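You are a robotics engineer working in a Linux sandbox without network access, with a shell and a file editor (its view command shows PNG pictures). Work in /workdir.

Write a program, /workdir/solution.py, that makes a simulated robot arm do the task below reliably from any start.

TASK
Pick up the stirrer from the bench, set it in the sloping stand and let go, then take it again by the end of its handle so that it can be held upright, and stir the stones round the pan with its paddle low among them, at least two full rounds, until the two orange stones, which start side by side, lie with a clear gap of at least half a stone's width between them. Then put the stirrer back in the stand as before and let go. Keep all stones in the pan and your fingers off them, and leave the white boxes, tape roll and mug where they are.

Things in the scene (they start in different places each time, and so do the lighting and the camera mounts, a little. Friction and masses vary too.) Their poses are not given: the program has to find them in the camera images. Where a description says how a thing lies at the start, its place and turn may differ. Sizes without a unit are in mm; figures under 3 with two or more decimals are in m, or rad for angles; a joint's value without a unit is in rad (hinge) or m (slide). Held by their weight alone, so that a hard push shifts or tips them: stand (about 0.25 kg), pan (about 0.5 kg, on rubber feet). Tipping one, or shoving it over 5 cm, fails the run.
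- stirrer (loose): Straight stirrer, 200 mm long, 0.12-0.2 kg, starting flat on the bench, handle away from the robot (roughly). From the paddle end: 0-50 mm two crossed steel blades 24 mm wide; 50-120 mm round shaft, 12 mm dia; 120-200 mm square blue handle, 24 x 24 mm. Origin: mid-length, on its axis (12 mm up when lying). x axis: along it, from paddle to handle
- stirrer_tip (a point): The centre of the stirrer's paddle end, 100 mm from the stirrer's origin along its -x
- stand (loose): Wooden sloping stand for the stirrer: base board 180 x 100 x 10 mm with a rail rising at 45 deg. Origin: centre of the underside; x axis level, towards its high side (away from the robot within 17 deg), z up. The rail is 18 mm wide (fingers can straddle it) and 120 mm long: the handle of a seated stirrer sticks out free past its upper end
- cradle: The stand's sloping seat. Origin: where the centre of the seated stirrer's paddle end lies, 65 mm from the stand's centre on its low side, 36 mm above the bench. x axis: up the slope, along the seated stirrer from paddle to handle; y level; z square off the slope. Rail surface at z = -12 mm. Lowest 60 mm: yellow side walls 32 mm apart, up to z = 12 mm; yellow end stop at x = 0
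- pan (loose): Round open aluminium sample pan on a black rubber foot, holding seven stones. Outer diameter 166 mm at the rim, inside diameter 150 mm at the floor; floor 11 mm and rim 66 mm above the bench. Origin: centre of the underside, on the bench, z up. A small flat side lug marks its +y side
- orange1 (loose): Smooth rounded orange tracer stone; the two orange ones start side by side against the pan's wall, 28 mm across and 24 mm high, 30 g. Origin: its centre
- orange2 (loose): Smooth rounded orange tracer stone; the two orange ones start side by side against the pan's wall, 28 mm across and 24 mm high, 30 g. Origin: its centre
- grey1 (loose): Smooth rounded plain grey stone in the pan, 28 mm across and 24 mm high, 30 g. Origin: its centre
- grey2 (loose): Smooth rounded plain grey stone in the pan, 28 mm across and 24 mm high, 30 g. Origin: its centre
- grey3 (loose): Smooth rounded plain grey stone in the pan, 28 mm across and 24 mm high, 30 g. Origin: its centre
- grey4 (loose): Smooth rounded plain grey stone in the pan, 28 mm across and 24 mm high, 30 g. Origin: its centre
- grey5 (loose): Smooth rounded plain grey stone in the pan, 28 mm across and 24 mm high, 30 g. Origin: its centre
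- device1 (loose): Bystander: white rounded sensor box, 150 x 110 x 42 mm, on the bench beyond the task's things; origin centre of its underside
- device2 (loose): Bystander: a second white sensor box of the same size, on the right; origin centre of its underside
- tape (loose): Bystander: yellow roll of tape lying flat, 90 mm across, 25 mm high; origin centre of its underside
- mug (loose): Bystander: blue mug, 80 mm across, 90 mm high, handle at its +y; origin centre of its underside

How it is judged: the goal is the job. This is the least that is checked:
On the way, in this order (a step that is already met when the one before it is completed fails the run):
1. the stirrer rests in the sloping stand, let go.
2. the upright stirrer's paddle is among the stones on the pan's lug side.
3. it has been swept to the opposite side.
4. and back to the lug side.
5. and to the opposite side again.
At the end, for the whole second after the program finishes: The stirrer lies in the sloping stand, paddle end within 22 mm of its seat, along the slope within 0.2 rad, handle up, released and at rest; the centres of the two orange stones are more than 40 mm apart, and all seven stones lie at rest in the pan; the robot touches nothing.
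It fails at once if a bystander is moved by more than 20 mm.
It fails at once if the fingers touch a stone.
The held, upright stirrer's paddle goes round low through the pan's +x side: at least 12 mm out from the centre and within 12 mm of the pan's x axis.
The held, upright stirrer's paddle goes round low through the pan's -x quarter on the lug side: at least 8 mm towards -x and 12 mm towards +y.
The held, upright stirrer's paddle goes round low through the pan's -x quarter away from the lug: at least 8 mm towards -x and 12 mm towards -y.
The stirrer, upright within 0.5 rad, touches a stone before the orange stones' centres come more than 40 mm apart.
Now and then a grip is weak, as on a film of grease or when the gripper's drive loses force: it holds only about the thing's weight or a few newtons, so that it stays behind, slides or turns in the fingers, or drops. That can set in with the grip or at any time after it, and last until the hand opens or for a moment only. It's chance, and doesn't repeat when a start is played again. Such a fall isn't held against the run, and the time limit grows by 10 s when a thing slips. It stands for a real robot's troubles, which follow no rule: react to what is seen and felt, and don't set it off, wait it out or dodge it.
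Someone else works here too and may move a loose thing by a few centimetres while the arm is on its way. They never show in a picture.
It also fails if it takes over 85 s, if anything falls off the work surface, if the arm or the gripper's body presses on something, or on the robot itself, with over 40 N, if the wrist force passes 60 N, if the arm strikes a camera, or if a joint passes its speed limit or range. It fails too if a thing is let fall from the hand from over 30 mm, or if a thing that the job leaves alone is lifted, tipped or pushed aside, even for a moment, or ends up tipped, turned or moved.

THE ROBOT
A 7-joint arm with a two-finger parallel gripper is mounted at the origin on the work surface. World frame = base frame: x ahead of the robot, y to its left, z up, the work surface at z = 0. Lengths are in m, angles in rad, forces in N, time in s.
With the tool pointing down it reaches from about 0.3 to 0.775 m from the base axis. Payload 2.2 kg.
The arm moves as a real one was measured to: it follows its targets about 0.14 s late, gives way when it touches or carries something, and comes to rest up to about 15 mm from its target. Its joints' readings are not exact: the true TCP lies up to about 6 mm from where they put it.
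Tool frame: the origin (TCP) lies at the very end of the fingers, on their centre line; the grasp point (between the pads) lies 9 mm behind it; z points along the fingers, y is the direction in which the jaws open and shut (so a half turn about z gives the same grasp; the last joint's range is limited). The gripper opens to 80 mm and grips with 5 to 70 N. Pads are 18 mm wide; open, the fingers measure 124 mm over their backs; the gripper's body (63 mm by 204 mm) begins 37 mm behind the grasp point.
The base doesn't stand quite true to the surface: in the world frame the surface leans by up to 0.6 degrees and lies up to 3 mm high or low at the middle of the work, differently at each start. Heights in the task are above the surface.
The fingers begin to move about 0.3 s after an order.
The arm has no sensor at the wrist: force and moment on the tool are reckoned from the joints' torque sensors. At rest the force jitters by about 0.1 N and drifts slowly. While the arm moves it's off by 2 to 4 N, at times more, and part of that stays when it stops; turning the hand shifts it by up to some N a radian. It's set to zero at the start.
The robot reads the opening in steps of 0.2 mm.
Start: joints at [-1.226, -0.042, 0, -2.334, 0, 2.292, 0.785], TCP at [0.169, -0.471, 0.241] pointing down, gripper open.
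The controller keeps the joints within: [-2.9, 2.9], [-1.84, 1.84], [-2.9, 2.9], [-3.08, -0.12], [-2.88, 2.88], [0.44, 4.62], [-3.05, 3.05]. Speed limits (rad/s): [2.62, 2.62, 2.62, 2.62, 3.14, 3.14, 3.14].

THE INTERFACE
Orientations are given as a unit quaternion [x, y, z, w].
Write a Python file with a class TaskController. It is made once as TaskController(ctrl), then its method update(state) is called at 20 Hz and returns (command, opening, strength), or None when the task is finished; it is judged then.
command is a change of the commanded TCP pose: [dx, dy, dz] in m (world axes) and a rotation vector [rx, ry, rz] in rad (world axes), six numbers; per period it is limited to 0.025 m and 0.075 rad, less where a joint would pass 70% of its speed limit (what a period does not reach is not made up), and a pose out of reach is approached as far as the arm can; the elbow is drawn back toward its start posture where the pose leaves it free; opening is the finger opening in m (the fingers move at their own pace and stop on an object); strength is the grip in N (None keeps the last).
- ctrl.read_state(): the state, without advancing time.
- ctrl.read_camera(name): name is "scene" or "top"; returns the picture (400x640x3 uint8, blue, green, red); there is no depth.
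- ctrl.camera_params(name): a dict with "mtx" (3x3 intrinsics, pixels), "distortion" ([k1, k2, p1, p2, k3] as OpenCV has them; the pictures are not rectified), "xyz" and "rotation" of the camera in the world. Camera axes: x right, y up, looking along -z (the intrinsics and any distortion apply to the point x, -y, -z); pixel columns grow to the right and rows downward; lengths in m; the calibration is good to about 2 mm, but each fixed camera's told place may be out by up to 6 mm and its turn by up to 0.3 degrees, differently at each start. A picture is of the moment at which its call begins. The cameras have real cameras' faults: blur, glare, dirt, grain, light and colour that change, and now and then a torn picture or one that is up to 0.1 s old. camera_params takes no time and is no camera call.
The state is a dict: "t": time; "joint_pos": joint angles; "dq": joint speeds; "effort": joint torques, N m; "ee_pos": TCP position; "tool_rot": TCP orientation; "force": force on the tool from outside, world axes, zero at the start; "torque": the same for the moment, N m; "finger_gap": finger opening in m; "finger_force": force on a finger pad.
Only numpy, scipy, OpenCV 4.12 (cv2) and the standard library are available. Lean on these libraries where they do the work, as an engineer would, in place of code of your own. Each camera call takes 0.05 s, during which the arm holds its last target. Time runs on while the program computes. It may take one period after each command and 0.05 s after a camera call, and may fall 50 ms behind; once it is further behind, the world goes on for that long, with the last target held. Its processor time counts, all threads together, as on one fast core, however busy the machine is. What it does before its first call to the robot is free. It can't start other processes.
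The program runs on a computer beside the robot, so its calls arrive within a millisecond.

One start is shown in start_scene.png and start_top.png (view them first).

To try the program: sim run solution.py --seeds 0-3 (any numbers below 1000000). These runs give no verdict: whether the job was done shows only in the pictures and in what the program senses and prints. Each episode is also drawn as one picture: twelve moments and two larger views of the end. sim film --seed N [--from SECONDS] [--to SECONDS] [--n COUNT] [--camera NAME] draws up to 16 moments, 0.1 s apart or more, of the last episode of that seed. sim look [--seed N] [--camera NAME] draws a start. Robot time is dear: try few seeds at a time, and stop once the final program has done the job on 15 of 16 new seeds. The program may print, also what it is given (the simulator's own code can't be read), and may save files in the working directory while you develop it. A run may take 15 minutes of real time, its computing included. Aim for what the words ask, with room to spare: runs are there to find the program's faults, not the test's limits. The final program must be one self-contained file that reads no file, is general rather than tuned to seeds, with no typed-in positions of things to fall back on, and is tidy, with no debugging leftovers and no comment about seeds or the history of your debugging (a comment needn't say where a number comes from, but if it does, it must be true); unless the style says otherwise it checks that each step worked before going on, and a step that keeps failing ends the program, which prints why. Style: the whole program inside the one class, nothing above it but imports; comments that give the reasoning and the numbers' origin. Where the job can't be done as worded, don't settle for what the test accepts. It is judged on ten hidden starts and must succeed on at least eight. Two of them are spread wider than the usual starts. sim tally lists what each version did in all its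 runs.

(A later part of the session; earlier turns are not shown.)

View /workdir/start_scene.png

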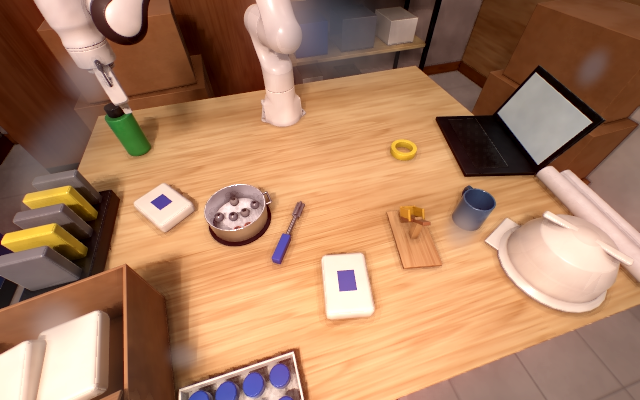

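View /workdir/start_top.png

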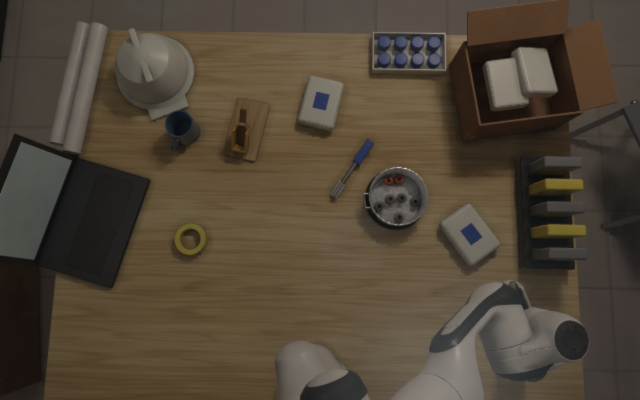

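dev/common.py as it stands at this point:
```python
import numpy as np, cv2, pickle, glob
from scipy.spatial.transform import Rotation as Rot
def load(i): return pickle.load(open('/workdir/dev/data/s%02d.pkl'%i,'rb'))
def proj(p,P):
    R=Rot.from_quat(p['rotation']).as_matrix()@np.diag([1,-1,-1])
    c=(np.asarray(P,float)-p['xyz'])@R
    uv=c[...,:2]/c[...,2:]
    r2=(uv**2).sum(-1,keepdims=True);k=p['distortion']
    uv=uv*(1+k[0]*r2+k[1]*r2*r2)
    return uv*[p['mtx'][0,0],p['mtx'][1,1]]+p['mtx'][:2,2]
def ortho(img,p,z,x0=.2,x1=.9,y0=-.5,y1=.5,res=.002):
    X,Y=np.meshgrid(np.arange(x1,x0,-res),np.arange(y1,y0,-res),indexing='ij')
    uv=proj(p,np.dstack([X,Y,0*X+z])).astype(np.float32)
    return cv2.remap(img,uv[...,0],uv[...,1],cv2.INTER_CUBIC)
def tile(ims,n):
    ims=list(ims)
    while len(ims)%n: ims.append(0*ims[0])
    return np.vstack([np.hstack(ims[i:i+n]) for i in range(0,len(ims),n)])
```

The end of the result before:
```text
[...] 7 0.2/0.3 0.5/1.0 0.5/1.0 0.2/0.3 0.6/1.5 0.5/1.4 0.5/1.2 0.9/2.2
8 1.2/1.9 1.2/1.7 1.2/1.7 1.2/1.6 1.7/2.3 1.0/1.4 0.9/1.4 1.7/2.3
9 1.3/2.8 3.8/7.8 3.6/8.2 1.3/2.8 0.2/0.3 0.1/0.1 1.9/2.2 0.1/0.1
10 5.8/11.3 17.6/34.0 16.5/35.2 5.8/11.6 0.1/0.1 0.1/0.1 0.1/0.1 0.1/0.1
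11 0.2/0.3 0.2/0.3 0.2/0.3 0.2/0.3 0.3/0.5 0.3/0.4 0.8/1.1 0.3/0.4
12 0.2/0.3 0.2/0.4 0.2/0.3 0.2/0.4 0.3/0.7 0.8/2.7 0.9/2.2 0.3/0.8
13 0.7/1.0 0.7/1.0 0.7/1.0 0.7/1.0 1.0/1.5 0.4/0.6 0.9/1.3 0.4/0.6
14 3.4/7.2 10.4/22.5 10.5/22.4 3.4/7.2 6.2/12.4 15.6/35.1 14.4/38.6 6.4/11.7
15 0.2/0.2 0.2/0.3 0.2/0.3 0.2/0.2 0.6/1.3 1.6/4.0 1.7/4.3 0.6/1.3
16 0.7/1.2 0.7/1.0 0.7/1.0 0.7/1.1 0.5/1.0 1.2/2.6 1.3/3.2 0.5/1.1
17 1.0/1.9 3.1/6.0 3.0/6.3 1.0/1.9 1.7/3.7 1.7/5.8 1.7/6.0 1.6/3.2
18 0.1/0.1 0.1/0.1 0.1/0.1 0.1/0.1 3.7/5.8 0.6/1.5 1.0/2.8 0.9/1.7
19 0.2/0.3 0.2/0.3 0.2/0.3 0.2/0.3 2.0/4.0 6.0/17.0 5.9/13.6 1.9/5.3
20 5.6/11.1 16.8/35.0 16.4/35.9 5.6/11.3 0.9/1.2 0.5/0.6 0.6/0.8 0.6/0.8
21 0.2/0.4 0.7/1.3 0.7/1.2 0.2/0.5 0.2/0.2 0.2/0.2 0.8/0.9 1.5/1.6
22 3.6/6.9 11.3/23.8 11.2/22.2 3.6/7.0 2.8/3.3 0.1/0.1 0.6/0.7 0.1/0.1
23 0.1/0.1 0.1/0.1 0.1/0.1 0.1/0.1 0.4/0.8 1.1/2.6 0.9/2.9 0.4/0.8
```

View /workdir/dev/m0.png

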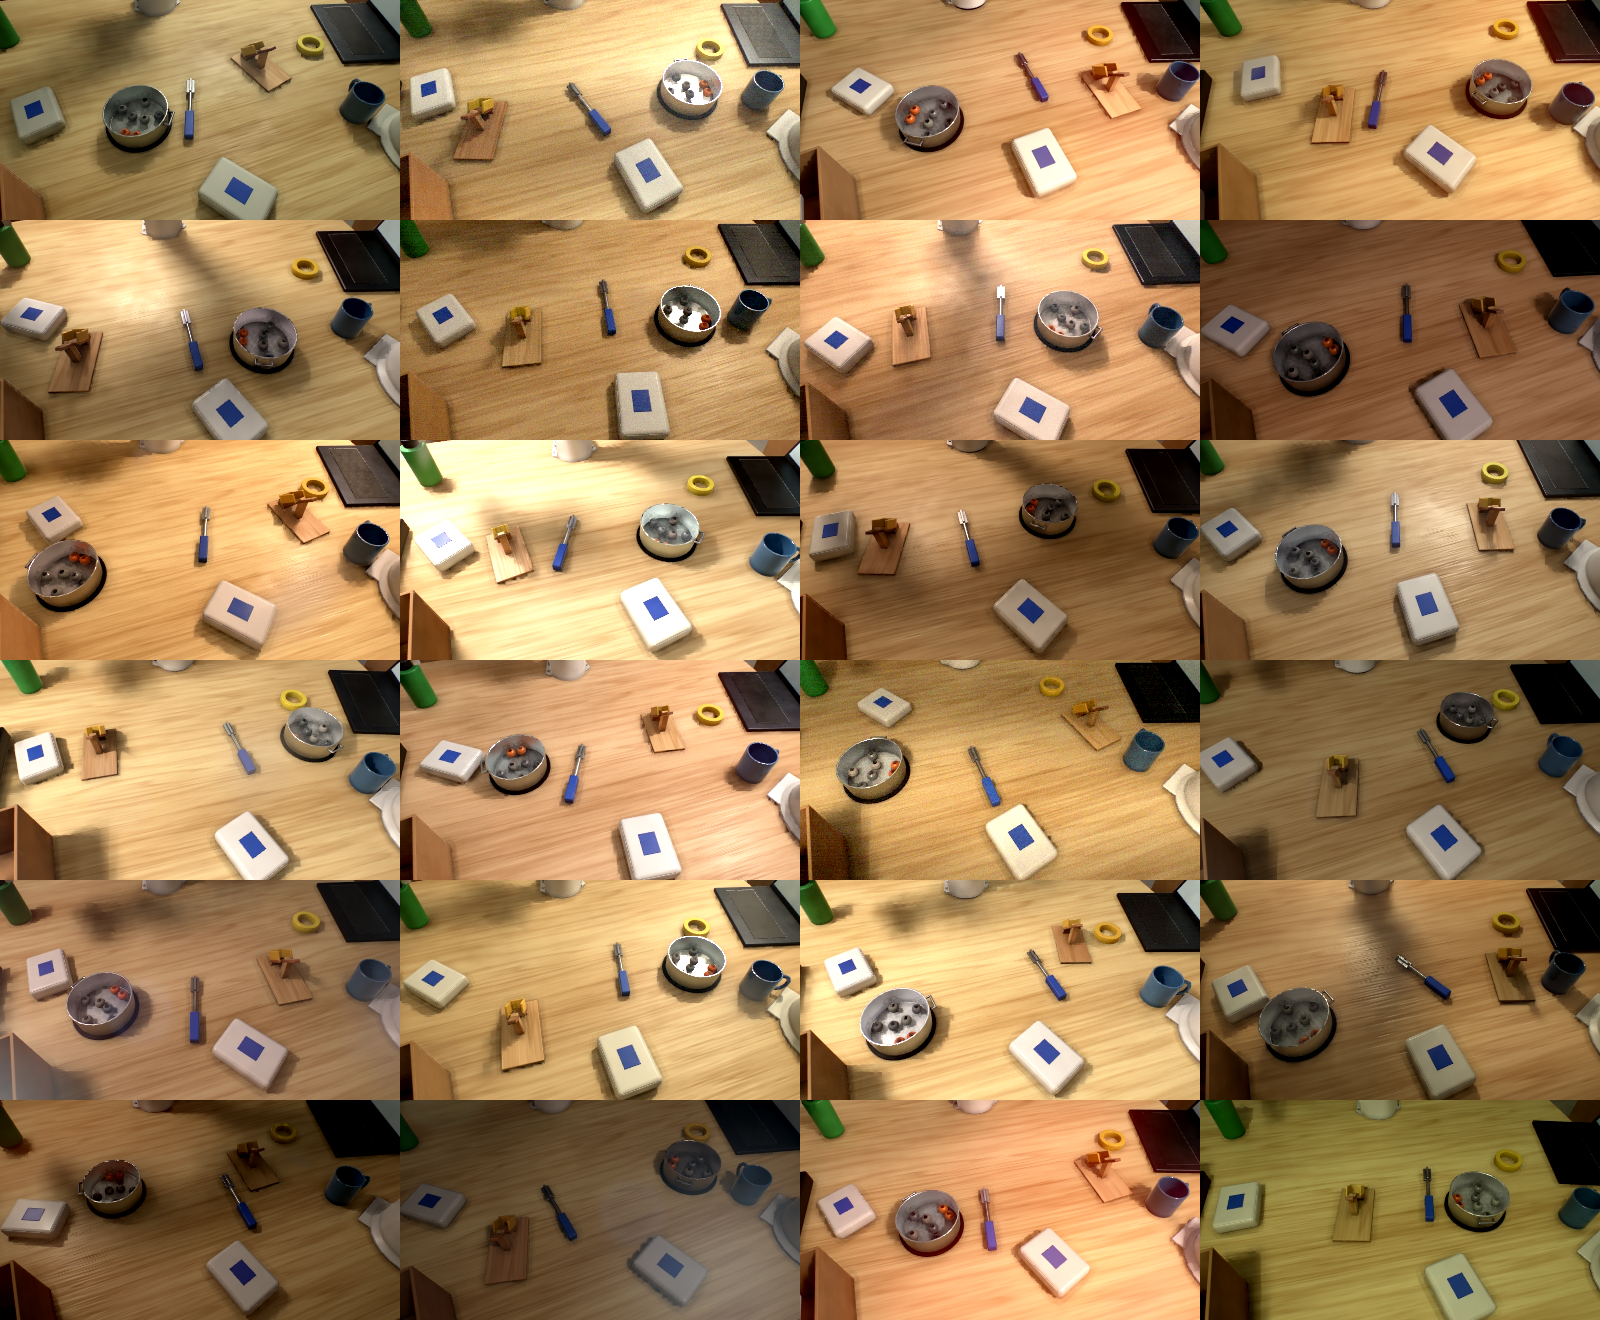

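```bash
cd /workdir/dev; cat > p_geom.py <<'E'
    # ------------------------------------------------------------------ shapes
    # A solid is a box (centre, axes, half sizes). Solids tell what hides what
    # and what the hand may hit; edges are what is matched to the pictures.

    @staticmethod
    def _unit(v):
        return v / (np.sqrt(np.einsum("...i,...i", v, v))[..., None] + 1e-9)

    @staticmethod
    def _turn(axes, angles):
        return Rotation.from_euler(axes, angles).as_matrix()

    @staticmethod
    def _box(xs, ys, zs):
        """A solid from its extents in mm."""
        span = np.sort([xs, ys, zs]) / 1000
        return span.mean(1), np.eye(3), np.ptp(span, axis=1) / 2

    @staticmethod
    def _placed(solids, origin, axes):
        return [(origin + axes @ c, axes @ a, h) for c, a, h in solids]

    def _box_edges(self, solids):
        """Rows of (point, direction) along the edges of solids."""
        rows = []
        for (centre, axes, half), i in product(solids, range(3)):
            count = round(2 * half[i] / self.EDGE_STEP)
            for n, a, b in product(range(count), (-1, 1), (-1, 1)):
                at = np.roll([(2 * n + 1) / count - 1, a, b], i)
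                rows.append([centre + axes @ (at * half), axes[:, i]])
        return np.array(rows)

    def _ring_edge(self, radius, z):
        angle = np.arange(0, 2 * np.pi, self.EDGE_STEP / radius)
        c, s = np.cos(angle), np.sin(angle)
        return np.stack([np.c_[radius * c, radius * s, 0 * c + z], np.c_[-s, c, 0 * c]], 1)

    def _build_things(self):
        """Sizes are the task's; those it omits were measured in the pictures."""
        def thing(name, solids, edges, turns):
            edges = np.concatenate(edges)
            edges = edges[edges[:, 0, 2] > 0.003]  # edges on the bench drown in shadow
            return SimpleNamespace(name=name, solids=solids, edges=edges, turns=turns,
                                   pose=None, strength={})

        yellow = [self._box((-5, 60), (16 * s, 21 * s), (-12, 12)) for s in (-1, 1)]
        yellow.append(self._box((-5, 0), (-16, 16), (-12, 12)))
        rail = [self._box((-5, 60), (-21, 21), (-22, -12)),
                self._box((60, 120), (-9, 9), (-22, -12))]
        solids = self._placed(yellow + rail, self.SEAT, self._turn("y", -self.SLOPE))
        solids.append(self._box((-90, 90), (-50, 50), (0, 10)))
        solids.append(self._box((-10, 10), (-9, 9), (10, 72)))  # the post
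        self.stand = thing("stand", solids, [self._box_edges(solids)], True)

        stave = [self._box((78, 81), (-11, 11), (0, 65))]
        solids = [self._placed(stave, np.zeros(3), self._turn("z", a))[0]
                  for a in np.arange(24) * np.pi / 12]
        rings = [(0.083, self.PAN_RIM), (0.079, self.PAN_RIM),
                 (0.075, self.PAN_FLOOR), (0.089, 0.004)]  # rim, floor, rubber foot
        self.pan = thing("pan", solids, [self._ring_edge(*r) for r in rings], False)

        solids = [self._box((-72, 72), (-52, 52), (0, 40))]  # less the rounding
        label = [self._box((-25, 25), (-20, 20), (42, 42))]
        edges = [self._box_edges(solids + label)]
        self.boxes = [thing("white box", solids, edges, True) for _ in range(2)]

        solids = [self._box((-33, 33), (-33, 33), (0, 88))]
        edges = [self._ring_edge(0.040, 0.090), self._ring_edge(0.039, 0.004)]
        self.mug = thing("mug", solids, edges, False)
        self.things = [self.stand, self.pan, *self.boxes, self.mug]

    def _frame(self, pose):
        """Origin and axes of a pose (x, y, heading) on the bench."""
        return np.r_[pose[:2], 0], self._turn("z", pose[2])

    def _cradle(self):
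        origin, axes = self._frame(self.stand.pose)
        return origin + axes @ self.SEAT, axes @ self._turn("y", -self.SLOPE)

    def _bench_solids(self, but=None):
        return [s for t in self.things if t is not but and t.pose is not None
                for s in self._placed(t.solids, *self._frame(t.pose))]

    def _hand_solids(self, gap):
        """Body, wrist and tapering fingers, about the grasp point in tool axes."""
        inner = gap * 500
        solids = [self._box((-32, 32), (-102, 102), (-110, -37)),
                  self._box((-48, 48), (-48, 48), (-290, -110))]
        for s in (-1, 1):
            solids.append(self._box((-9, 9), (s * inner, s * (inner + 13)), (-12, 9)))
            solids.append(self._box((-11, 11), (s * inner, s * (inner + 22)), (-37, -12)))
        return solids

    def _arm_solids(self):
        solids = self._placed(self._hand_solids(self.state["finger_gap"]), *self._hand())
        joints = self._kinematics(self.state["joint_pos"])[3]
        for a, b in ((np.zeros(3), joints[1]), (joints[1], joints[3]), (joints[3], joints[5])):
            axes = Rotation.align_vectors(b - a, [0, 0, 1])[0].as_matrix()
            half = np.array([0.075, 0.075, np.linalg.norm(b - a) / 2 + 0.06])
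            solids.append(((a + b) / 2, axes, half))
        return solids

    @staticmethod
    def _in_solid_axes(points, solids):
        centre, axes, half = (np.array(part) for part in zip(*solids))
        return (points - centre[:, None]) @ axes, half[:, None]

    def _visible(self, cam, points, solids):
        """Whether the ray from each point to the camera misses all solids."""
        start, half = self._in_solid_axes(points + 0.002 * self._unit(cam.eye - points), solids)
        ray = self._in_solid_axes(cam.eye, solids)[0] - start + 1e-12
        a, b = (-half - start) / ray, (half - start) / ray
        enter, leave = np.minimum(a, b).max(2), np.maximum(a, b).min(2)
        return ~(leave > np.maximum(enter, 0)).any(0)

    def _distance(self, points, solids):
        """Signed distance of each point from the nearest solid."""
        local, half = self._in_solid_axes(points, solids)
        out = np.abs(local) - half
        return (np.linalg.norm(np.maximum(out, 0), axis=2) + np.minimum(out.max(2), 0)).min(0)

E
cat > p_vis.py <<'E'
    # ------------------------------------------------------------------ pictures

    def _camera(self, name):
        params = self.ctrl.camera_params(name)
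        mtx = np.array(params["mtx"], float)
        axes = Rotation.from_quat(params["rotation"]).as_matrix() @ np.diag([1, -1, -1])
        maps = cv2.initUndistortRectifyMap(mtx, np.array(params["distortion"], float), None,
                                           mtx, (640, 400), cv2.CV_16SC2)
        return SimpleNamespace(name=name, mtx=mtx, axes=axes, maps=maps,
                               eye=np.array(params["xyz"], float))

    @staticmethod
    def _project(cam, points):
        image = (points - cam.eye) @ (cam.axes @ cam.mtx.T)
        return image[..., :2] / image[..., 2:]

    def _sample(self, cam, image, points):
        """The image's values where the points (rows x columns x 3) appear."""
        return cv2.remap(image, self._project(cam, points).astype(np.float32), None,
                         cv2.INTER_LINEAR, borderMode=cv2.BORDER_REPLICATE)

    @staticmethod
    def _grid(xs, ys, z, step):
        x, y = np.meshgrid(np.arange(*xs, step), np.arange(*ys, step), indexing="ij")
        return np.dstack([x, y, np.full_like(x, z)])

    def _look(self, count=1, cams=None):
        """Take new pictures. Colours are taken relative to the bench's, which
        cancels exposure, flicker and colour cast; the median drops torn frames."""
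        bench = self._grid(*self.WORK_AREA, 0, 0.03)
        for cam in cams or self.cams:
            frames = []
            for _ in range(count):
                raw = cv2.remap(self.ctrl.read_camera(cam.name), *cam.maps, cv2.INTER_LINEAR)
                wood = np.median(self._sample(cam, raw, bench), axis=(0, 1)) + 1
                frames.append(cv2.transform(raw.astype(np.float32), self.OPPONENT / wood))
            image = frames[0]
            if count == 3:
                low, high = cv2.min(*frames[:2]), cv2.max(*frames[:2])
                image = cv2.max(low, cv2.min(high, frames[2]))
            image = cv2.GaussianBlur(image, (3, 3), 0.5)
            light = image[..., 0] / np.float32(self.OPPONENT[0].sum())
            cam.colour = cv2.divide(image, cv2.merge([light + 0.15] * 3))
            cam.fine = cv2.divide(image, cv2.merge([cv2.blur(light, (21, 21)) + 0.15] * 3))
            cam.coarse = cv2.GaussianBlur(cam.fine, (7, 7), 1.3)
        self.state = self.ctrl.read_state()

    def _contrast(self, cam, points, along, coarse):
        """Colour step across edge pieces, and how much of their length is seen."""
        ray = cam.eye - points
        across = np.cross(along, self._unit(ray))
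        length = np.sqrt(np.einsum("...i,...i", across, across)) + 1e-9
        pixel = -ray.reshape(-1, 3)[0] @ cam.axes[:, 2] / cam.mtx[0, 0]
        image, reach = (cam.coarse, 1.6) if coarse else (cam.fine, 0.75)
        across *= (reach * pixel / length)[..., None]
        return (self._sample(cam, image, points + across)
                - self._sample(cam, image, points - across)), length

    def _edge_strength(self, step):
        """Saturates, so that many faint edges outvote one glint or shadow."""
        size = np.sqrt(np.einsum("...i,...i", step, step))
        return size / (size + self.CLEAR_STEP)

    @staticmethod
    def _search(score, guess, spread, population=40, rounds=20):
        """The best parameters within guess +- spread, and their score.
        score takes one row per candidate; a spread of 0 fixes a parameter."""
        guess, spread = np.array(guess, float), np.array(spread, float)
        scale = np.diag(spread)[spread > 0]
        start = np.random.default_rng(0).uniform(-1, 1, (population, len(scale)))
        start[0] = 0
        if population > 40:  # a wide search breeds only from its best starts
            start = start[np.argsort(-score(guess + start @ scale))[:40]]
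        best = differential_evolution(
            lambda x: -score(guess + x.T @ scale), [(-1, 1)] * len(scale), init=start,
            maxiter=rounds, tol=0, mutation=(0.3, 0.7), recombination=0.9, polish=False,
            vectorized=True, updating="deferred", rng=0)
        return guess + best.x @ scale, -best.fun

    @staticmethod
    def _peaks(values, grid, count, apart):
        """The highest values' places, at least `apart` from each other."""
        values, found = values.copy(), []
        for _ in range(count):
            index = np.unravel_index(values.argmax(), values.shape)
            found.append((grid[index], values[index]))
            values[np.linalg.norm(grid - grid[index], axis=2) < apart] = -np.inf
        return found

    @staticmethod
    def _blobs(values, size):
        """Difference of Gaussians: spots about 3 * size cells across stand out."""
        return cv2.GaussianBlur(values, (0, 0), size) - cv2.GaussianBlur(values, (0, 0), 2.5 * size)

    # ------------------------------------------------------------------ finding things

    def _edges_in_view(self, thing, pose, cams):
        origin, axes = self._frame(pose)
        solids = (self._arm_solids() + self._bench_solids(but=thing)
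                  + self._placed(thing.solids, origin, axes))
        if self.stirrer is not None:
            solids += self._placed([self._box((0, 200), (-13, 13), (-13, 13))], *self._stirrer_now())
        return [(cam, self._visible(cam, origin + thing.edges[:, 0] @ axes.T, solids))
                for cam in cams]

    def _strengths(self, cam, edges, poses, coarse=False):
        axes = self._turn("z", poses[:, 2:]).transpose(0, 2, 1)
        points = edges[:, 0] @ axes + (poses * [1, 1, 0])[:, None]
        return self._edge_strength(self._contrast(cam, points, edges[:, 1] @ axes, coarse)[0])

    def _fit(self, thing, guess, shift, turn, cams, population=40):
        """The pose near the guess where the thing's edges match best, and how
        well (0..1). A wide search begins on blurred pictures."""
        stages = [(False, 1, (0.004, 0.004, 0.05 * thing.turns), 20)]
        if shift > 0.004:
            stages.insert(0, (True, 3, (shift, shift, turn * thing.turns), population))
        for coarse, stride, spread, size in stages:
            views = [(cam, thing.edges[seen][::stride])
                     for cam, seen in self._edges_in_view(thing, guess, cams) if seen.sum() > 20]
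            if not views:
                return np.array(guess), 0.0
            guess, match = self._search(
                lambda poses: np.hstack([self._strengths(*view, poses, coarse)
                                         for view in views]).mean(1), guess, spread, size, 10)
        return guess, match

    def _accept(self, thing, pose):
        thing.pose = pose
        for cam, seen in self._edges_in_view(thing, pose, self.cams):
            thing.strength[cam.name] = self._strengths(cam, thing.edges, pose[None])[0] * seen

    def _has_moved(self, thing):
        """Check that a thing is still in its place, and find it again if not."""
        now = before = 1e-6
        for cam, seen in self._edges_in_view(thing, thing.pose, self.cams):
            clear = seen & (thing.strength[cam.name] > 0.4)
            now += self._strengths(cam, thing.edges, thing.pose[None])[0, clear].sum()
            before += thing.strength[cam.name][clear].sum()
        if now > 0.85 * before:
            return False
        pose, match = self._fit(thing, thing.pose, 0.004, 0, self.cams)
        far_pose, far_match = self._fit(thing, thing.pose, 0.06, 0.35, self.cams, 900)
        if far_match > 1.05 * match:
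            pose = far_pose
        moved = np.linalg.norm((pose - thing.pose) * [1, 1, 0.06]) > 0.0025
        if moved:
            self._accept(thing, pose)
        return moved

    def _survey(self):
        """Find everything. Colour in the top picture suggests places; edges decide."""
        self._look(3)
        step = 0.004

        def plan_view(z):
            grid = self._grid(*self.WORK_AREA, z, step)
            return grid, *cv2.split(self._sample(self.top, self.top.colour, grid))[1:]

        def best(thing, spots, turn, population):
            fits = [self._fit(thing, [x, y, 0], 0.016, turn, [self.top], population)
                    for (x, y, _), _ in spots]
            return max(fits, key=lambda fit: fit[1])

        def rims(z, radius):
            grid = self._grid(*self.WORK_AREA, z, step)
            blue = np.clip(self._sample(self.top, self.top.colour, grid)[..., 1], 0, 0.25)
            reach = round(radius / step) + 4
            out = np.hypot(*np.mgrid[-reach:reach + 1, -reach:reach + 1]) - radius / step
            inside, outside = (out > -4) & (out < 0), (out > 0) & (out < 4)
            kernel = inside / inside.sum() - outside / outside.sum()
            return self._peaks(cv2.filter2D(blue, -1, kernel), grid, 3, 0.08)

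        grid, blue, red = plan_view(0.06)  # the height of the yellow walls' middle
        yellow = self._blobs(-blue - 0.6 * red, 3)
        spots = self._peaks(yellow, grid + [0.05, 0, 0], 5, 0.04)
        for thing, (pose, match) in ((self.stand, best(self.stand, spots, 0.5, 200)),
                                     (self.pan, best(self.pan, rims(self.PAN_RIM, 0.083), 0, 30))):
            if match < self.FOUND:
                raise RuntimeError(f"the {thing.name} is not to be seen")
            thing.pose = pose

        grid, blue, _ = plan_view(0.042)
        # A box's label is a blue spot with nothing but white for 45 mm around.
        disc = cv2.getStructuringElement(cv2.MORPH_ELLIPSE, (21, 21))
        labels = np.minimum(self._blobs(blue, 4), cv2.erode(cv2.blur(blue, (3, 3)), disc))
        labels[np.linalg.norm(grid[..., :2] - self.pan.pose[:2], axis=2) < 0.1] = 0
        light = self._sample(self.top, self.top.colour, grid)[..., 0]
        labels *= cv2.blur(light, (21, 21)) > np.percentile(light, 12)
        fits = sorted((best(self.boxes[0], [spot], np.pi / 2, 200)
                       for spot in self._peaks(labels, grid, 3, 0.1)), key=lambda fit: -fit[1])
        fits[2] = best(self.mug, rims(0.09, 0.04), 0, 30)
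        for thing, (pose, match) in zip([*self.boxes, self.mug], fits):
            if match > self.FOUND:
                thing.pose = pose
        self.things = [thing for thing in self.things if thing.pose is not None]

        self._align_cameras()
        for thing in self.things:
            self._accept(thing, self._fit(thing, thing.pose, 0.004, 0, self.cams)[0])

    def _align_cameras(self):
        """Nudge both cameras, within their stated errors, until they agree on where
        things stand. All places are then in this frame, whose z = 0 is the bench."""
        things = [thing for thing in self.things if thing is not self.mug]
        places = [[t.pose for t in things],
                  [self._fit(t, t.pose, 0.02, 0.04, [self.scene], 100)[0] for t in things]]
        height = 0.035  # about the mean height of the matched edges
        rays = [np.array(p) * [1, 1, 0] + [0, 0, height] - cam.eye
                for p, cam in zip(places, self.cams)]
        noise = np.array([[0.002 if t.name == "white box" else 0.0005] for t in things])
        typical = np.tile([0.003] * 3 + [0.0026] * 3, 2)  # half of 6 mm and 0.3 degrees

        def sightings(errors):
            for cam, ray, error in zip(self.cams, rays, (errors * typical).reshape(2, 6)):
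                eye, ray = cam.eye + error[:3], Rotation.from_rotvec(error[3:]).apply(ray)
                yield (eye + ray * (height - eye[2]) / ray[:, 2:])[:, :2]

        errors = least_squares(lambda e: np.r_[(np.subtract(*sightings(e)) / noise).ravel(), e],
                               np.zeros(12), loss="soft_l1", ftol=1e-4).x
        for thing, place in zip(things, next(sightings(errors))):
            thing.pose[:2] = place
        for cam, error in zip(self.cams, (errors * typical).reshape(2, 6)):
            cam.eye = cam.eye + error[:3]
            cam.axes = Rotation.from_rotvec(error[3:]).as_matrix() @ cam.axes

E
cat > p_head0.py <<'E'
from itertools import product
from types import SimpleNamespace

import cv2
import numpy as np
from scipy.optimize import differential_evolution, least_squares
from scipy.spatial.transform import Rotation


class TaskController:
    SEAT = np.array([-0.065, 0, 0.036]); SLOPE=np.pi/4; PAN_RIM=.066; PAN_FLOOR=.011
    EDGE_STEP=.006; CLEAR_STEP=.08; FOUND=.3
    WORK_AREA=((.2,.92),(-.58,.58))
    OPPONENT=np.array([[.1,.2,.2],[.6,-.3,-.3],[0,-1,1]])
    def __init__(self, ctrl):
        cv2.setNumThreads(1)
        self.ctrl=ctrl; self._build_things(); self.stirrer=None
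        self.cams=self.top,self.scene=[self._camera(n) for n in ('top','scene')]
    def _hand(self):
        R=Rotation.from_quat(self.state['tool_rot']).as_matrix()
        return self.state['ee_pos']-.009*R[:,2],R
    def _kinematics(self,q):
        DH=[(0,.333,0),(0,0,-1),(0,.316,1),(.0825,0,1),(-.0825,.384,-1),(0,0,1),(.088,.107,1)]
        T=np.eye(4);F=[]
        for (a,d,s),t in zip(DH,q):
            c=1-abs(s);ct,st=np.cos(t),np.sin(t)
            T=T@np.array([[ct,-st,0,a],[st*c,ct*c,-s,-d*s],[st*s,ct*s,c,d*c],[0,0,0,1]]);F.append(T[:3,3])
        return 0,0,0,np.array(F)

E
cat >> common.py <<'E'
class Fake:
    def __init__(s,d): s.d=d; s.i=0
    def camera_params(s,n): return s.d[n+'_p']
    def read_camera(s,n): s.i+=1; return s.d[n][s.i%len(s.d[n])]
    def read_state(s): return s.d['st']
def crop(c,cam,img,centre,pts,r=40,k=5):
    u=c._project(cam,np.array(centre,float)).astype(int)
    im=cv2.getRectSubPix(img,(2*r+1,2*r+1),(float(u[0]),float(u[1]))).astype(float)
    im=np.clip(im*130/np.median(im[...,1]),0,255).astype(np.uint8)
    im=cv2.resize(im,None,fx=k,fy=k,interpolation=cv2.INTER_CUBIC)
    if len(pts):
      for p in (c._project(cam,pts)-u+r+.5)*k-.5: cv2.circle(im,(int(p[0]*4),int(p[1]*4)),4,(0,255,0),-1,cv2.LINE_AA,2)
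    return im
np.set_printoptions(precision=3,suppress=True,linewidth=200)
E
cat p_head0.py p_geom.py p_vis.py > v0.py
cat > t1.py <<'E'
from common import *
import time, v0
ims=[];full=[];S=[]
for i in range(24):
    d=load(i);c=v0.TaskController(Fake(d));t=time.time();c._survey();t=time.time()-t
    o=''
    for th in (c.stand,c.pan):
        a,b=[c._fit(th,th.pose,.004,0,[cam]) for cam in c.cams]
        o+=' %s d=%s q=%.2f %.2f'%(th.pose,((a[0]-b[0])*[1e3,1e3,57]).round(1),a[1],b[1])
        for cam,seen in c._edges_in_view(th,th.pose,c.cams):
            O,A=c._frame(th.pose)
            if i in(0,1,9,13,21): ims.append(crop(c,cam,d[cam.name][0],O+[0,0,.03],O+th.edges[seen,0]@A.T))
    print(i,'%.2fs'%t,o,len(c.things))
    im=d['top'][0].copy()
    for th in c.things:
        O,A=c._frame(th.pose)
        for p in c._project(c.top,O+th.edges[:,0]@A.T).round().astype(int): cv2.circle(im,tuple(map(int,p)),0,(0,255,0))
    full.append(im[30:290,120:520]);S.append((c.stand.pose,c.pan.pose,[(k.eye,k.axes) for k in c.cams]))
pickle.dump(S,open('data/S.pkl','wb'))
cv2.imwrite('m0.png',tile(ims,4));cv2.imwrite('m1.png',tile(full,4))
E
export OMP_NUM_THREADS=1; python3 t1.py
```

View /workdir/dev/m0.png

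View /workdir/dev/m1.png

```text
0 0.53s  [ 0.962 -0.279  0.26 ] d=[5.  0.8 2.7] q=0.43 0.44 [ 0.537 -0.182  0.   ] d=[-1.1 -0.4  0. ] q=0.61 0.69 5
1 0.51s  [ 0.532 -0.346 -0.281] d=[ 1.8 -3.7 -0.6] q=0.52 0.59 [0.581 0.244 0.   ] d=[ 1.7 -1.6  0. ] q=0.56 0.65 5
2 0.49s  [0.594 0.299 0.047] d=[ 2.7  0.4 -1.1] q=0.56 0.66 [ 0.556 -0.229  0.   ] d=[-0. -0.  0.] q=0.63 0.68 5
3 0.45s  [ 0.536 -0.218 -0.24 ] d=[ 0.2 -0.1 -0.1] q=0.53 0.60 [0.591 0.255 0.   ] d=[ 0.3 -0.1  0. ] q=0.67 0.68 5
4 0.46s  [ 0.963 -0.322  0.268] d=[-0.1 -0.3  3.1] q=0.42 0.49 [0.637 0.146 0.   ] d=[ 0.3 -0.7  0. ] q=0.65 0.69 5
5 0.45s  [ 0.526 -0.234 -0.162] d=[-0.9  0.4 -1.1] q=0.50 0.60 [0.602 0.226 0.   ] d=[ 0.5 -0.7  0. ] q=0.60 0.78 5
6 0.48s  [ 0.488 -0.259 -0.066] d=[-1.   0.2 -0.3] q=0.53 0.58 [0.593 0.173 0.   ] d=[-0.2  0.1  0. ] q=0.63 0.64 5
7 0.46s  [ 0.629  0.19  -0.159] d=[ 1.5 -0.4  1.4] q=0.51 0.65 [ 0.585 -0.274  0.   ] d=[ 0.1 -0.   0. ] q=0.65 0.72 5
8 0.46s  [0.528 0.32  0.165] d=[ 2.6  0.  -1. ] q=0.51 0.64 [ 0.552 -0.353  0.   ] d=[0.3 1.3 0. ] q=0.57 0.67 5
9 0.46s  [ 0.477 -0.287  0.168] d=[-1.  -0.4  0.1] q=0.55 0.58 [0.542 0.174 0.   ] d=[-0.4  0.1  0. ] q=0.70 0.69 5
10 0.46s  [ 0.959 -0.324  0.236] d=[ 0.9 -0.2  1.3] q=0.39 0.54 [0.451 0.157 0.   ] d=[-0.1  0.2  0. ] q=0.53 0.73 5
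11 0.47s  [ 0.579  0.265 -0.265] d=[ 0.4 -0.3 -0.4] q=0.51 0.61 [ 0.553 -0.249  0.   ] d=[0. 0. 0.] q=0.61 0.68 5
12 0.46s  [ 0.426 -0.307 -0.041] d=[-1.3 -0.2  0.1] q=0.54 0.56 [0.522 0.334 0.   ] d=[-0.1  0.1  0. ] q=0.62 0.65 5
13 0.47s  [ 0.942 -0.295 -0.524] d=[-0.1  2.3 -5.2] q=0.46 0.43 [ 0.491 -0.24   0.   ] d=[2.8 3.9 0. ] q=0.61 0.59 5
14 0.47s  [0.489 0.315 0.209] d=[-0.1 -0.  -0.9] q=0.51 0.62 [ 0.494 -0.348  0.   ] d=[ 0.8 -0.1  0. ] q=0.65 0.71 5
15 0.47s  [ 0.56  -0.186 -0.293] d=[-0.1  0.   0.6] q=0.52 0.59 [0.445 0.246 0.   ] d=[ 0.1 -0.3  0. ] q=0.61 0.70 5
16 0.47s  [ 0.593  0.224 -0.105] d=[-0.1  0.1 -0.4] q=0.49 0.58 [ 0.544 -0.286  0.   ] d=[ 0.1 -1.4  0. ] q=0.63 0.64 5
17 0.45s  [ 0.61  -0.252 -0.076] d=[ 0.1  0.  -0.5] q=0.50 0.58 [0.558 0.277 0.   ] d=[-1.2  0.4  0. ] q=0.63 0.71 5
18 0.46s  [ 0.424  0.272 -0.273] d=[ 0.3 -0.2  0.4] q=0.52 0.55 [ 0.595 -0.292  0.   ] d=[ 0.5 -0.5  0. ] q=0.65 0.68 5
19 0.46s  [ 0.587  0.297 -0.244] d=[-0.2 -0.3  0.3] q=0.48 0.67 [ 0.6 -0.3  0. ] d=[ 0.1 -0.2  0. ] q=0.61 0.69 5
20 0.47s  [0.468 0.201 0.007] d=[0.  0.4 0.2] q=0.50 0.72 [ 0.422 -0.235  0.   ] d=[ 0.5 -0.1  0. ] q=0.62 0.75 5
21 0.47s  [ 0.594 -0.279 -0.238] d=[-0.2  0.2  1.1] q=0.50 0.58 [0.54  0.303 0.   ] d=[ 0.6 -0.1  0. ] q=0.64 0.61 5
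22 0.47s  [0.502 0.316 0.084] d=[0.2 0.1 0.4] q=0.53 0.64 [ 0.554 -0.226  0.   ] d=[-0.1 -0.6  0. ] q=0.66 0.68 5
23 0.47s  [ 0.509 -0.157 -0.215] d=[ 5.3 -2.2  2.2] q=0.50 0.58 [0.561 0.187 0.   ] d=[ 0.9 -1.5  0. ] q=0.64 0.68 5
```

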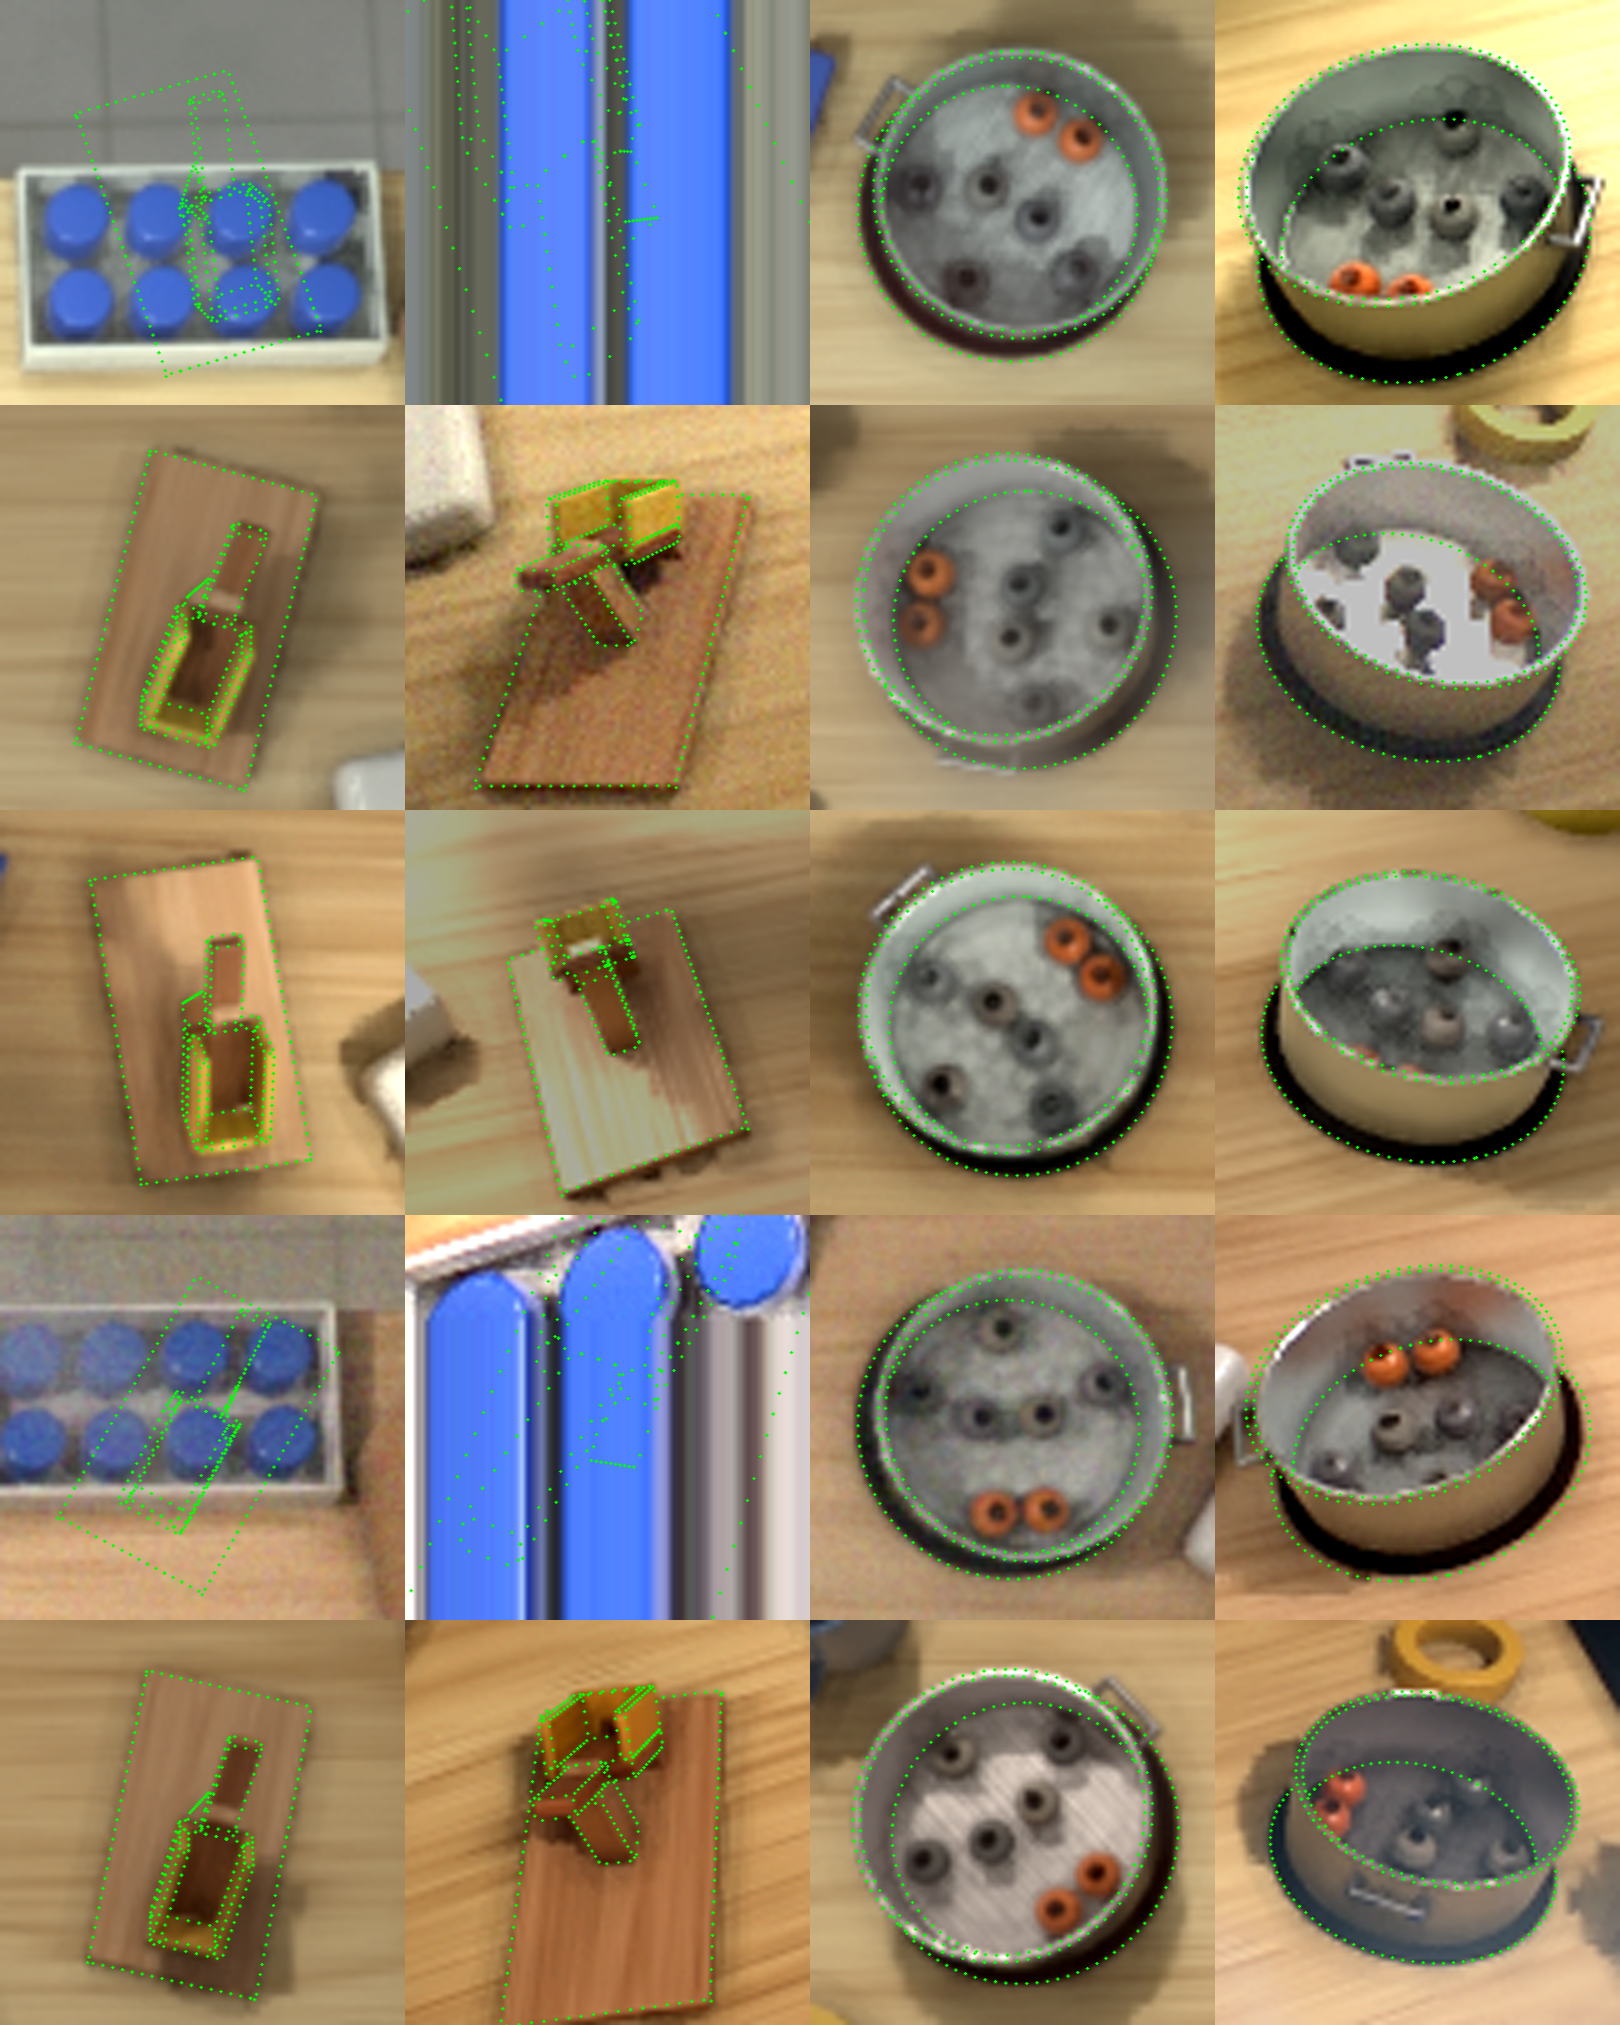

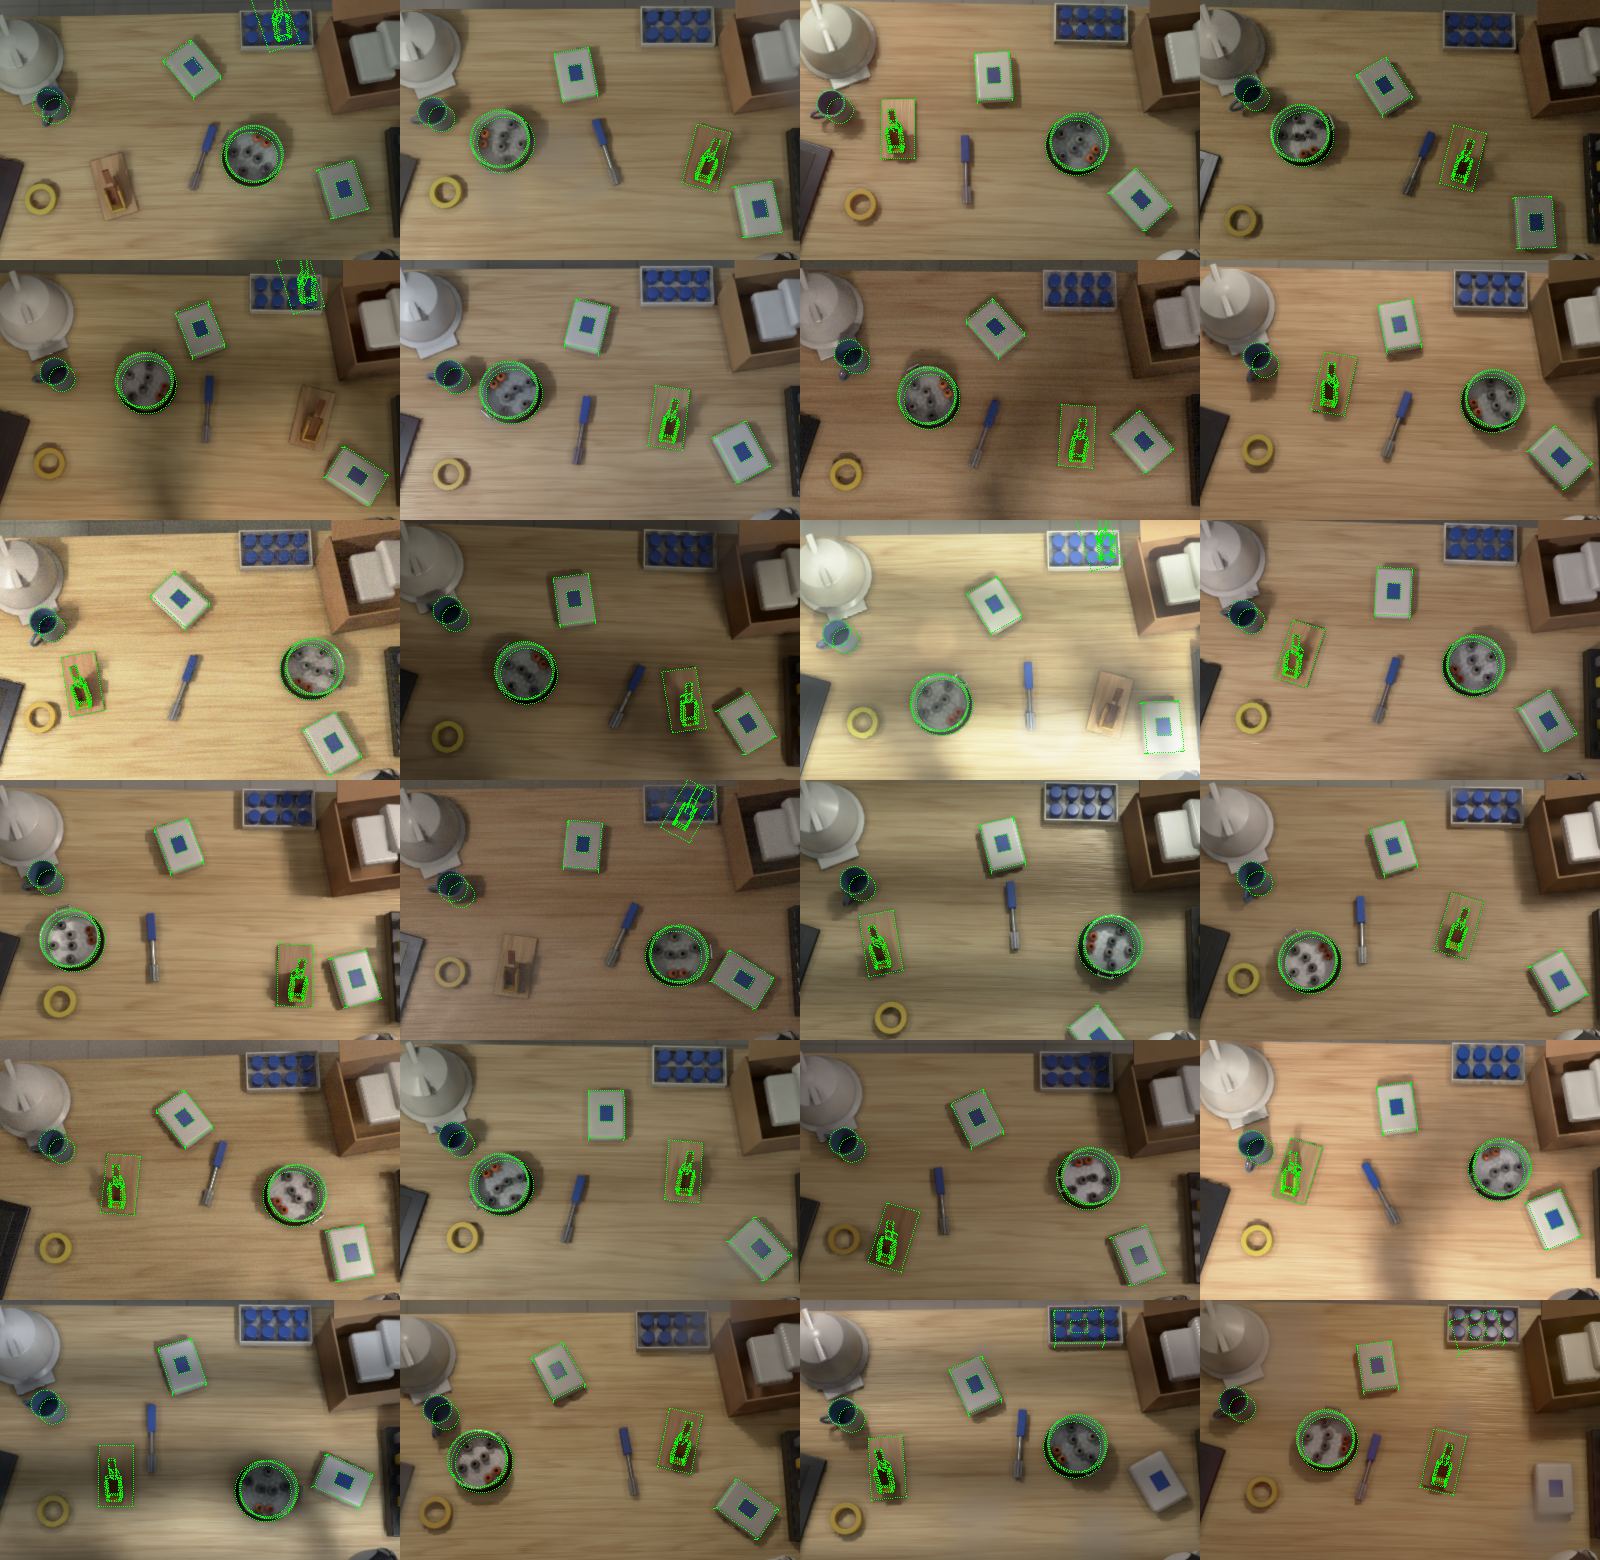

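```bash
cd /workdir/dev; export OMP_NUM_THREADS=1; cat > t2.py <<'E'
from common import *
import v0
from scipy.optimize import minimize
C=[]
for i in (3,5,6,9,11,12,14,15,16,17,18,19,20,21,22,7,2):
    c=v0.TaskController(Fake(load(i)));c._survey();C.append(c)
def build(c,p):
    wo,st,bed,bw,rl,rt,p0,p1,pw,wl,wt,ro,ri,rf,fr,fz=p
    y=[c._box((-st,wl),(16*s,wo*s),(-12,wt)) for s in(-1,1)]+[c._box((-st,0),(-16,16),(-12,wt))]
    r=[c._box((-st,60),(-bw,bw),(-bed,-12)),c._box((60,rl),(-9,9),(-rt,-12))]
    s=c._placed(y+r,c.SEAT,c._turn('y',-c.SLOPE))+[c._box((-90,90),(-50,50),(0,10)),c._box((p0,p1),(-pw,pw),(10,72))]
    e=c._box_edges(s);e=e[e[:,0,2]>.003]
    pe=np.concatenate([c._ring_edge(a/1e3,b/1e3) for a,b in((ro,66),(ri,66),(rf,11),(fr,fz))])
    for k in C: k.stand.solids=s;k.stand.edges=e;k.pan.edges=pe
def sc(n):
    return np.mean([c._strengths(cam,getattr(c,n).edges[seen],getattr(c,n).pose[None]).mean() for c in C for cam,seen in c._edges_in_view(getattr(c,n),getattr(c,n).pose,c.cams)])
p=np.array([21,5,22,21,120,22,-10,10,9,60,12,83,79,75,89,4.])
for it in range(2):
  for j,nm in enumerate('wo,st,bed,bw,rl,rt,p0,p1,pw,wl,wt,ro,ri,rf,fr,fz'.split(',')):
    v=[];D=np.arange(-3,4)*(1 if nm!='fz' else .3)
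    for d in D:
        q=p.copy();q[j]+=d;build(C[0],q);v.append(sc('stand' if j<11 else 'pan'))
    p[j]+=D[np.argmax(v)];print(nm,p[j],np.array(v))
  build(C[0],p)
  for c in C:
    c._align_cameras()
    for t in(c.stand,c.pan): t.pose=c._fit(t,t.pose,.004,0,c.cams)[0]
E
python3 t2.py
```

```text
wo 21.0 [0.557 0.559 0.561 0.562 0.558 0.553 0.546]
st 5.0 [0.56  0.56  0.562 0.562 0.562 0.562 0.561]
bed 20.0 [0.563 0.563 0.563 0.562 0.561 0.559 0.557]
bw 21.0 [0.557 0.558 0.56  0.563 0.562 0.56  0.556]
rl 119.0 [0.563 0.563 0.563 0.563 0.563 0.562 0.561]
rt 20.0 [0.564 0.565 0.564 0.563 0.562 0.56  0.558]
p0 -10.0 [0.562 0.563 0.564 0.565 0.564 0.564 0.564]
p1 10.0 [0.562 0.564 0.565 0.565 0.564 0.563 0.561]
pw 8.0 [0.561 0.564 0.565 0.565 0.563 0.56  0.556]
wl 60.0 [0.563 0.563 0.565 0.565 0.565 0.564 0.563]
wt 12.0 [0.555 0.561 0.564 0.565 0.564 0.562 0.557]
ro 83.0 [0.623 0.635 0.653 0.661 0.656 0.64  0.616]
ri 82.0 [0.622 0.64  0.653 0.661 0.66  0.672 0.69 ]
rf 76.0 [0.672 0.678 0.685 0.69  0.691 0.689 0.686]
fr 89.0 [0.66  0.676 0.686 0.691 0.69  0.685 0.674]
fz 3.1 [0.692 0.691 0.691 0.691 0.69  0.69  0.689]
wo 21.0 [0.561 0.562 0.564 0.566 0.561 0.556 0.549]
st 5.0 [0.564 0.564 0.566 0.566 0.566 0.565 0.565]
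bed 20.0 [0.565 0.565 0.566 0.566 0.565 0.564 0.563]
bw 21.0 [0.56  0.561 0.563 0.566 0.565 0.562 0.558]
rl 120.0 [0.564 0.565 0.565 0.566 0.566 0.566 0.565]
rt 20.0 [0.564 0.565 0.566 0.566 0.565 0.564 0.561]
p0 -10.0 [0.564 0.565 0.566 0.566 0.565 0.565 0.565]
p1 10.0 [0.564 0.565 0.566 0.566 0.565 0.564 0.562]
pw 8.0 [0.558 0.562 0.565 0.566 0.566 0.564 0.56 ]
wl 60.0 [0.564 0.564 0.566 0.566 0.566 0.565 0.564]
wt 13.0 [0.553 0.56  0.564 0.566 0.566 0.565 0.561]
ro 83.0 [0.651 0.673 0.694 0.699 0.694 0.678 0.654]
ri 83.0 [0.657 0.657 0.679 0.699 0.705 0.7   0.684]
rf 79.0 [0.692 0.699 0.704 0.705 0.703 0.7   0.725]
fr 89.0 [0.698 0.712 0.721 0.725 0.722 0.714 0.7  ]
fz 2.2 [0.725 0.725 0.725 0.725 0.725 0.724 0.724]
```

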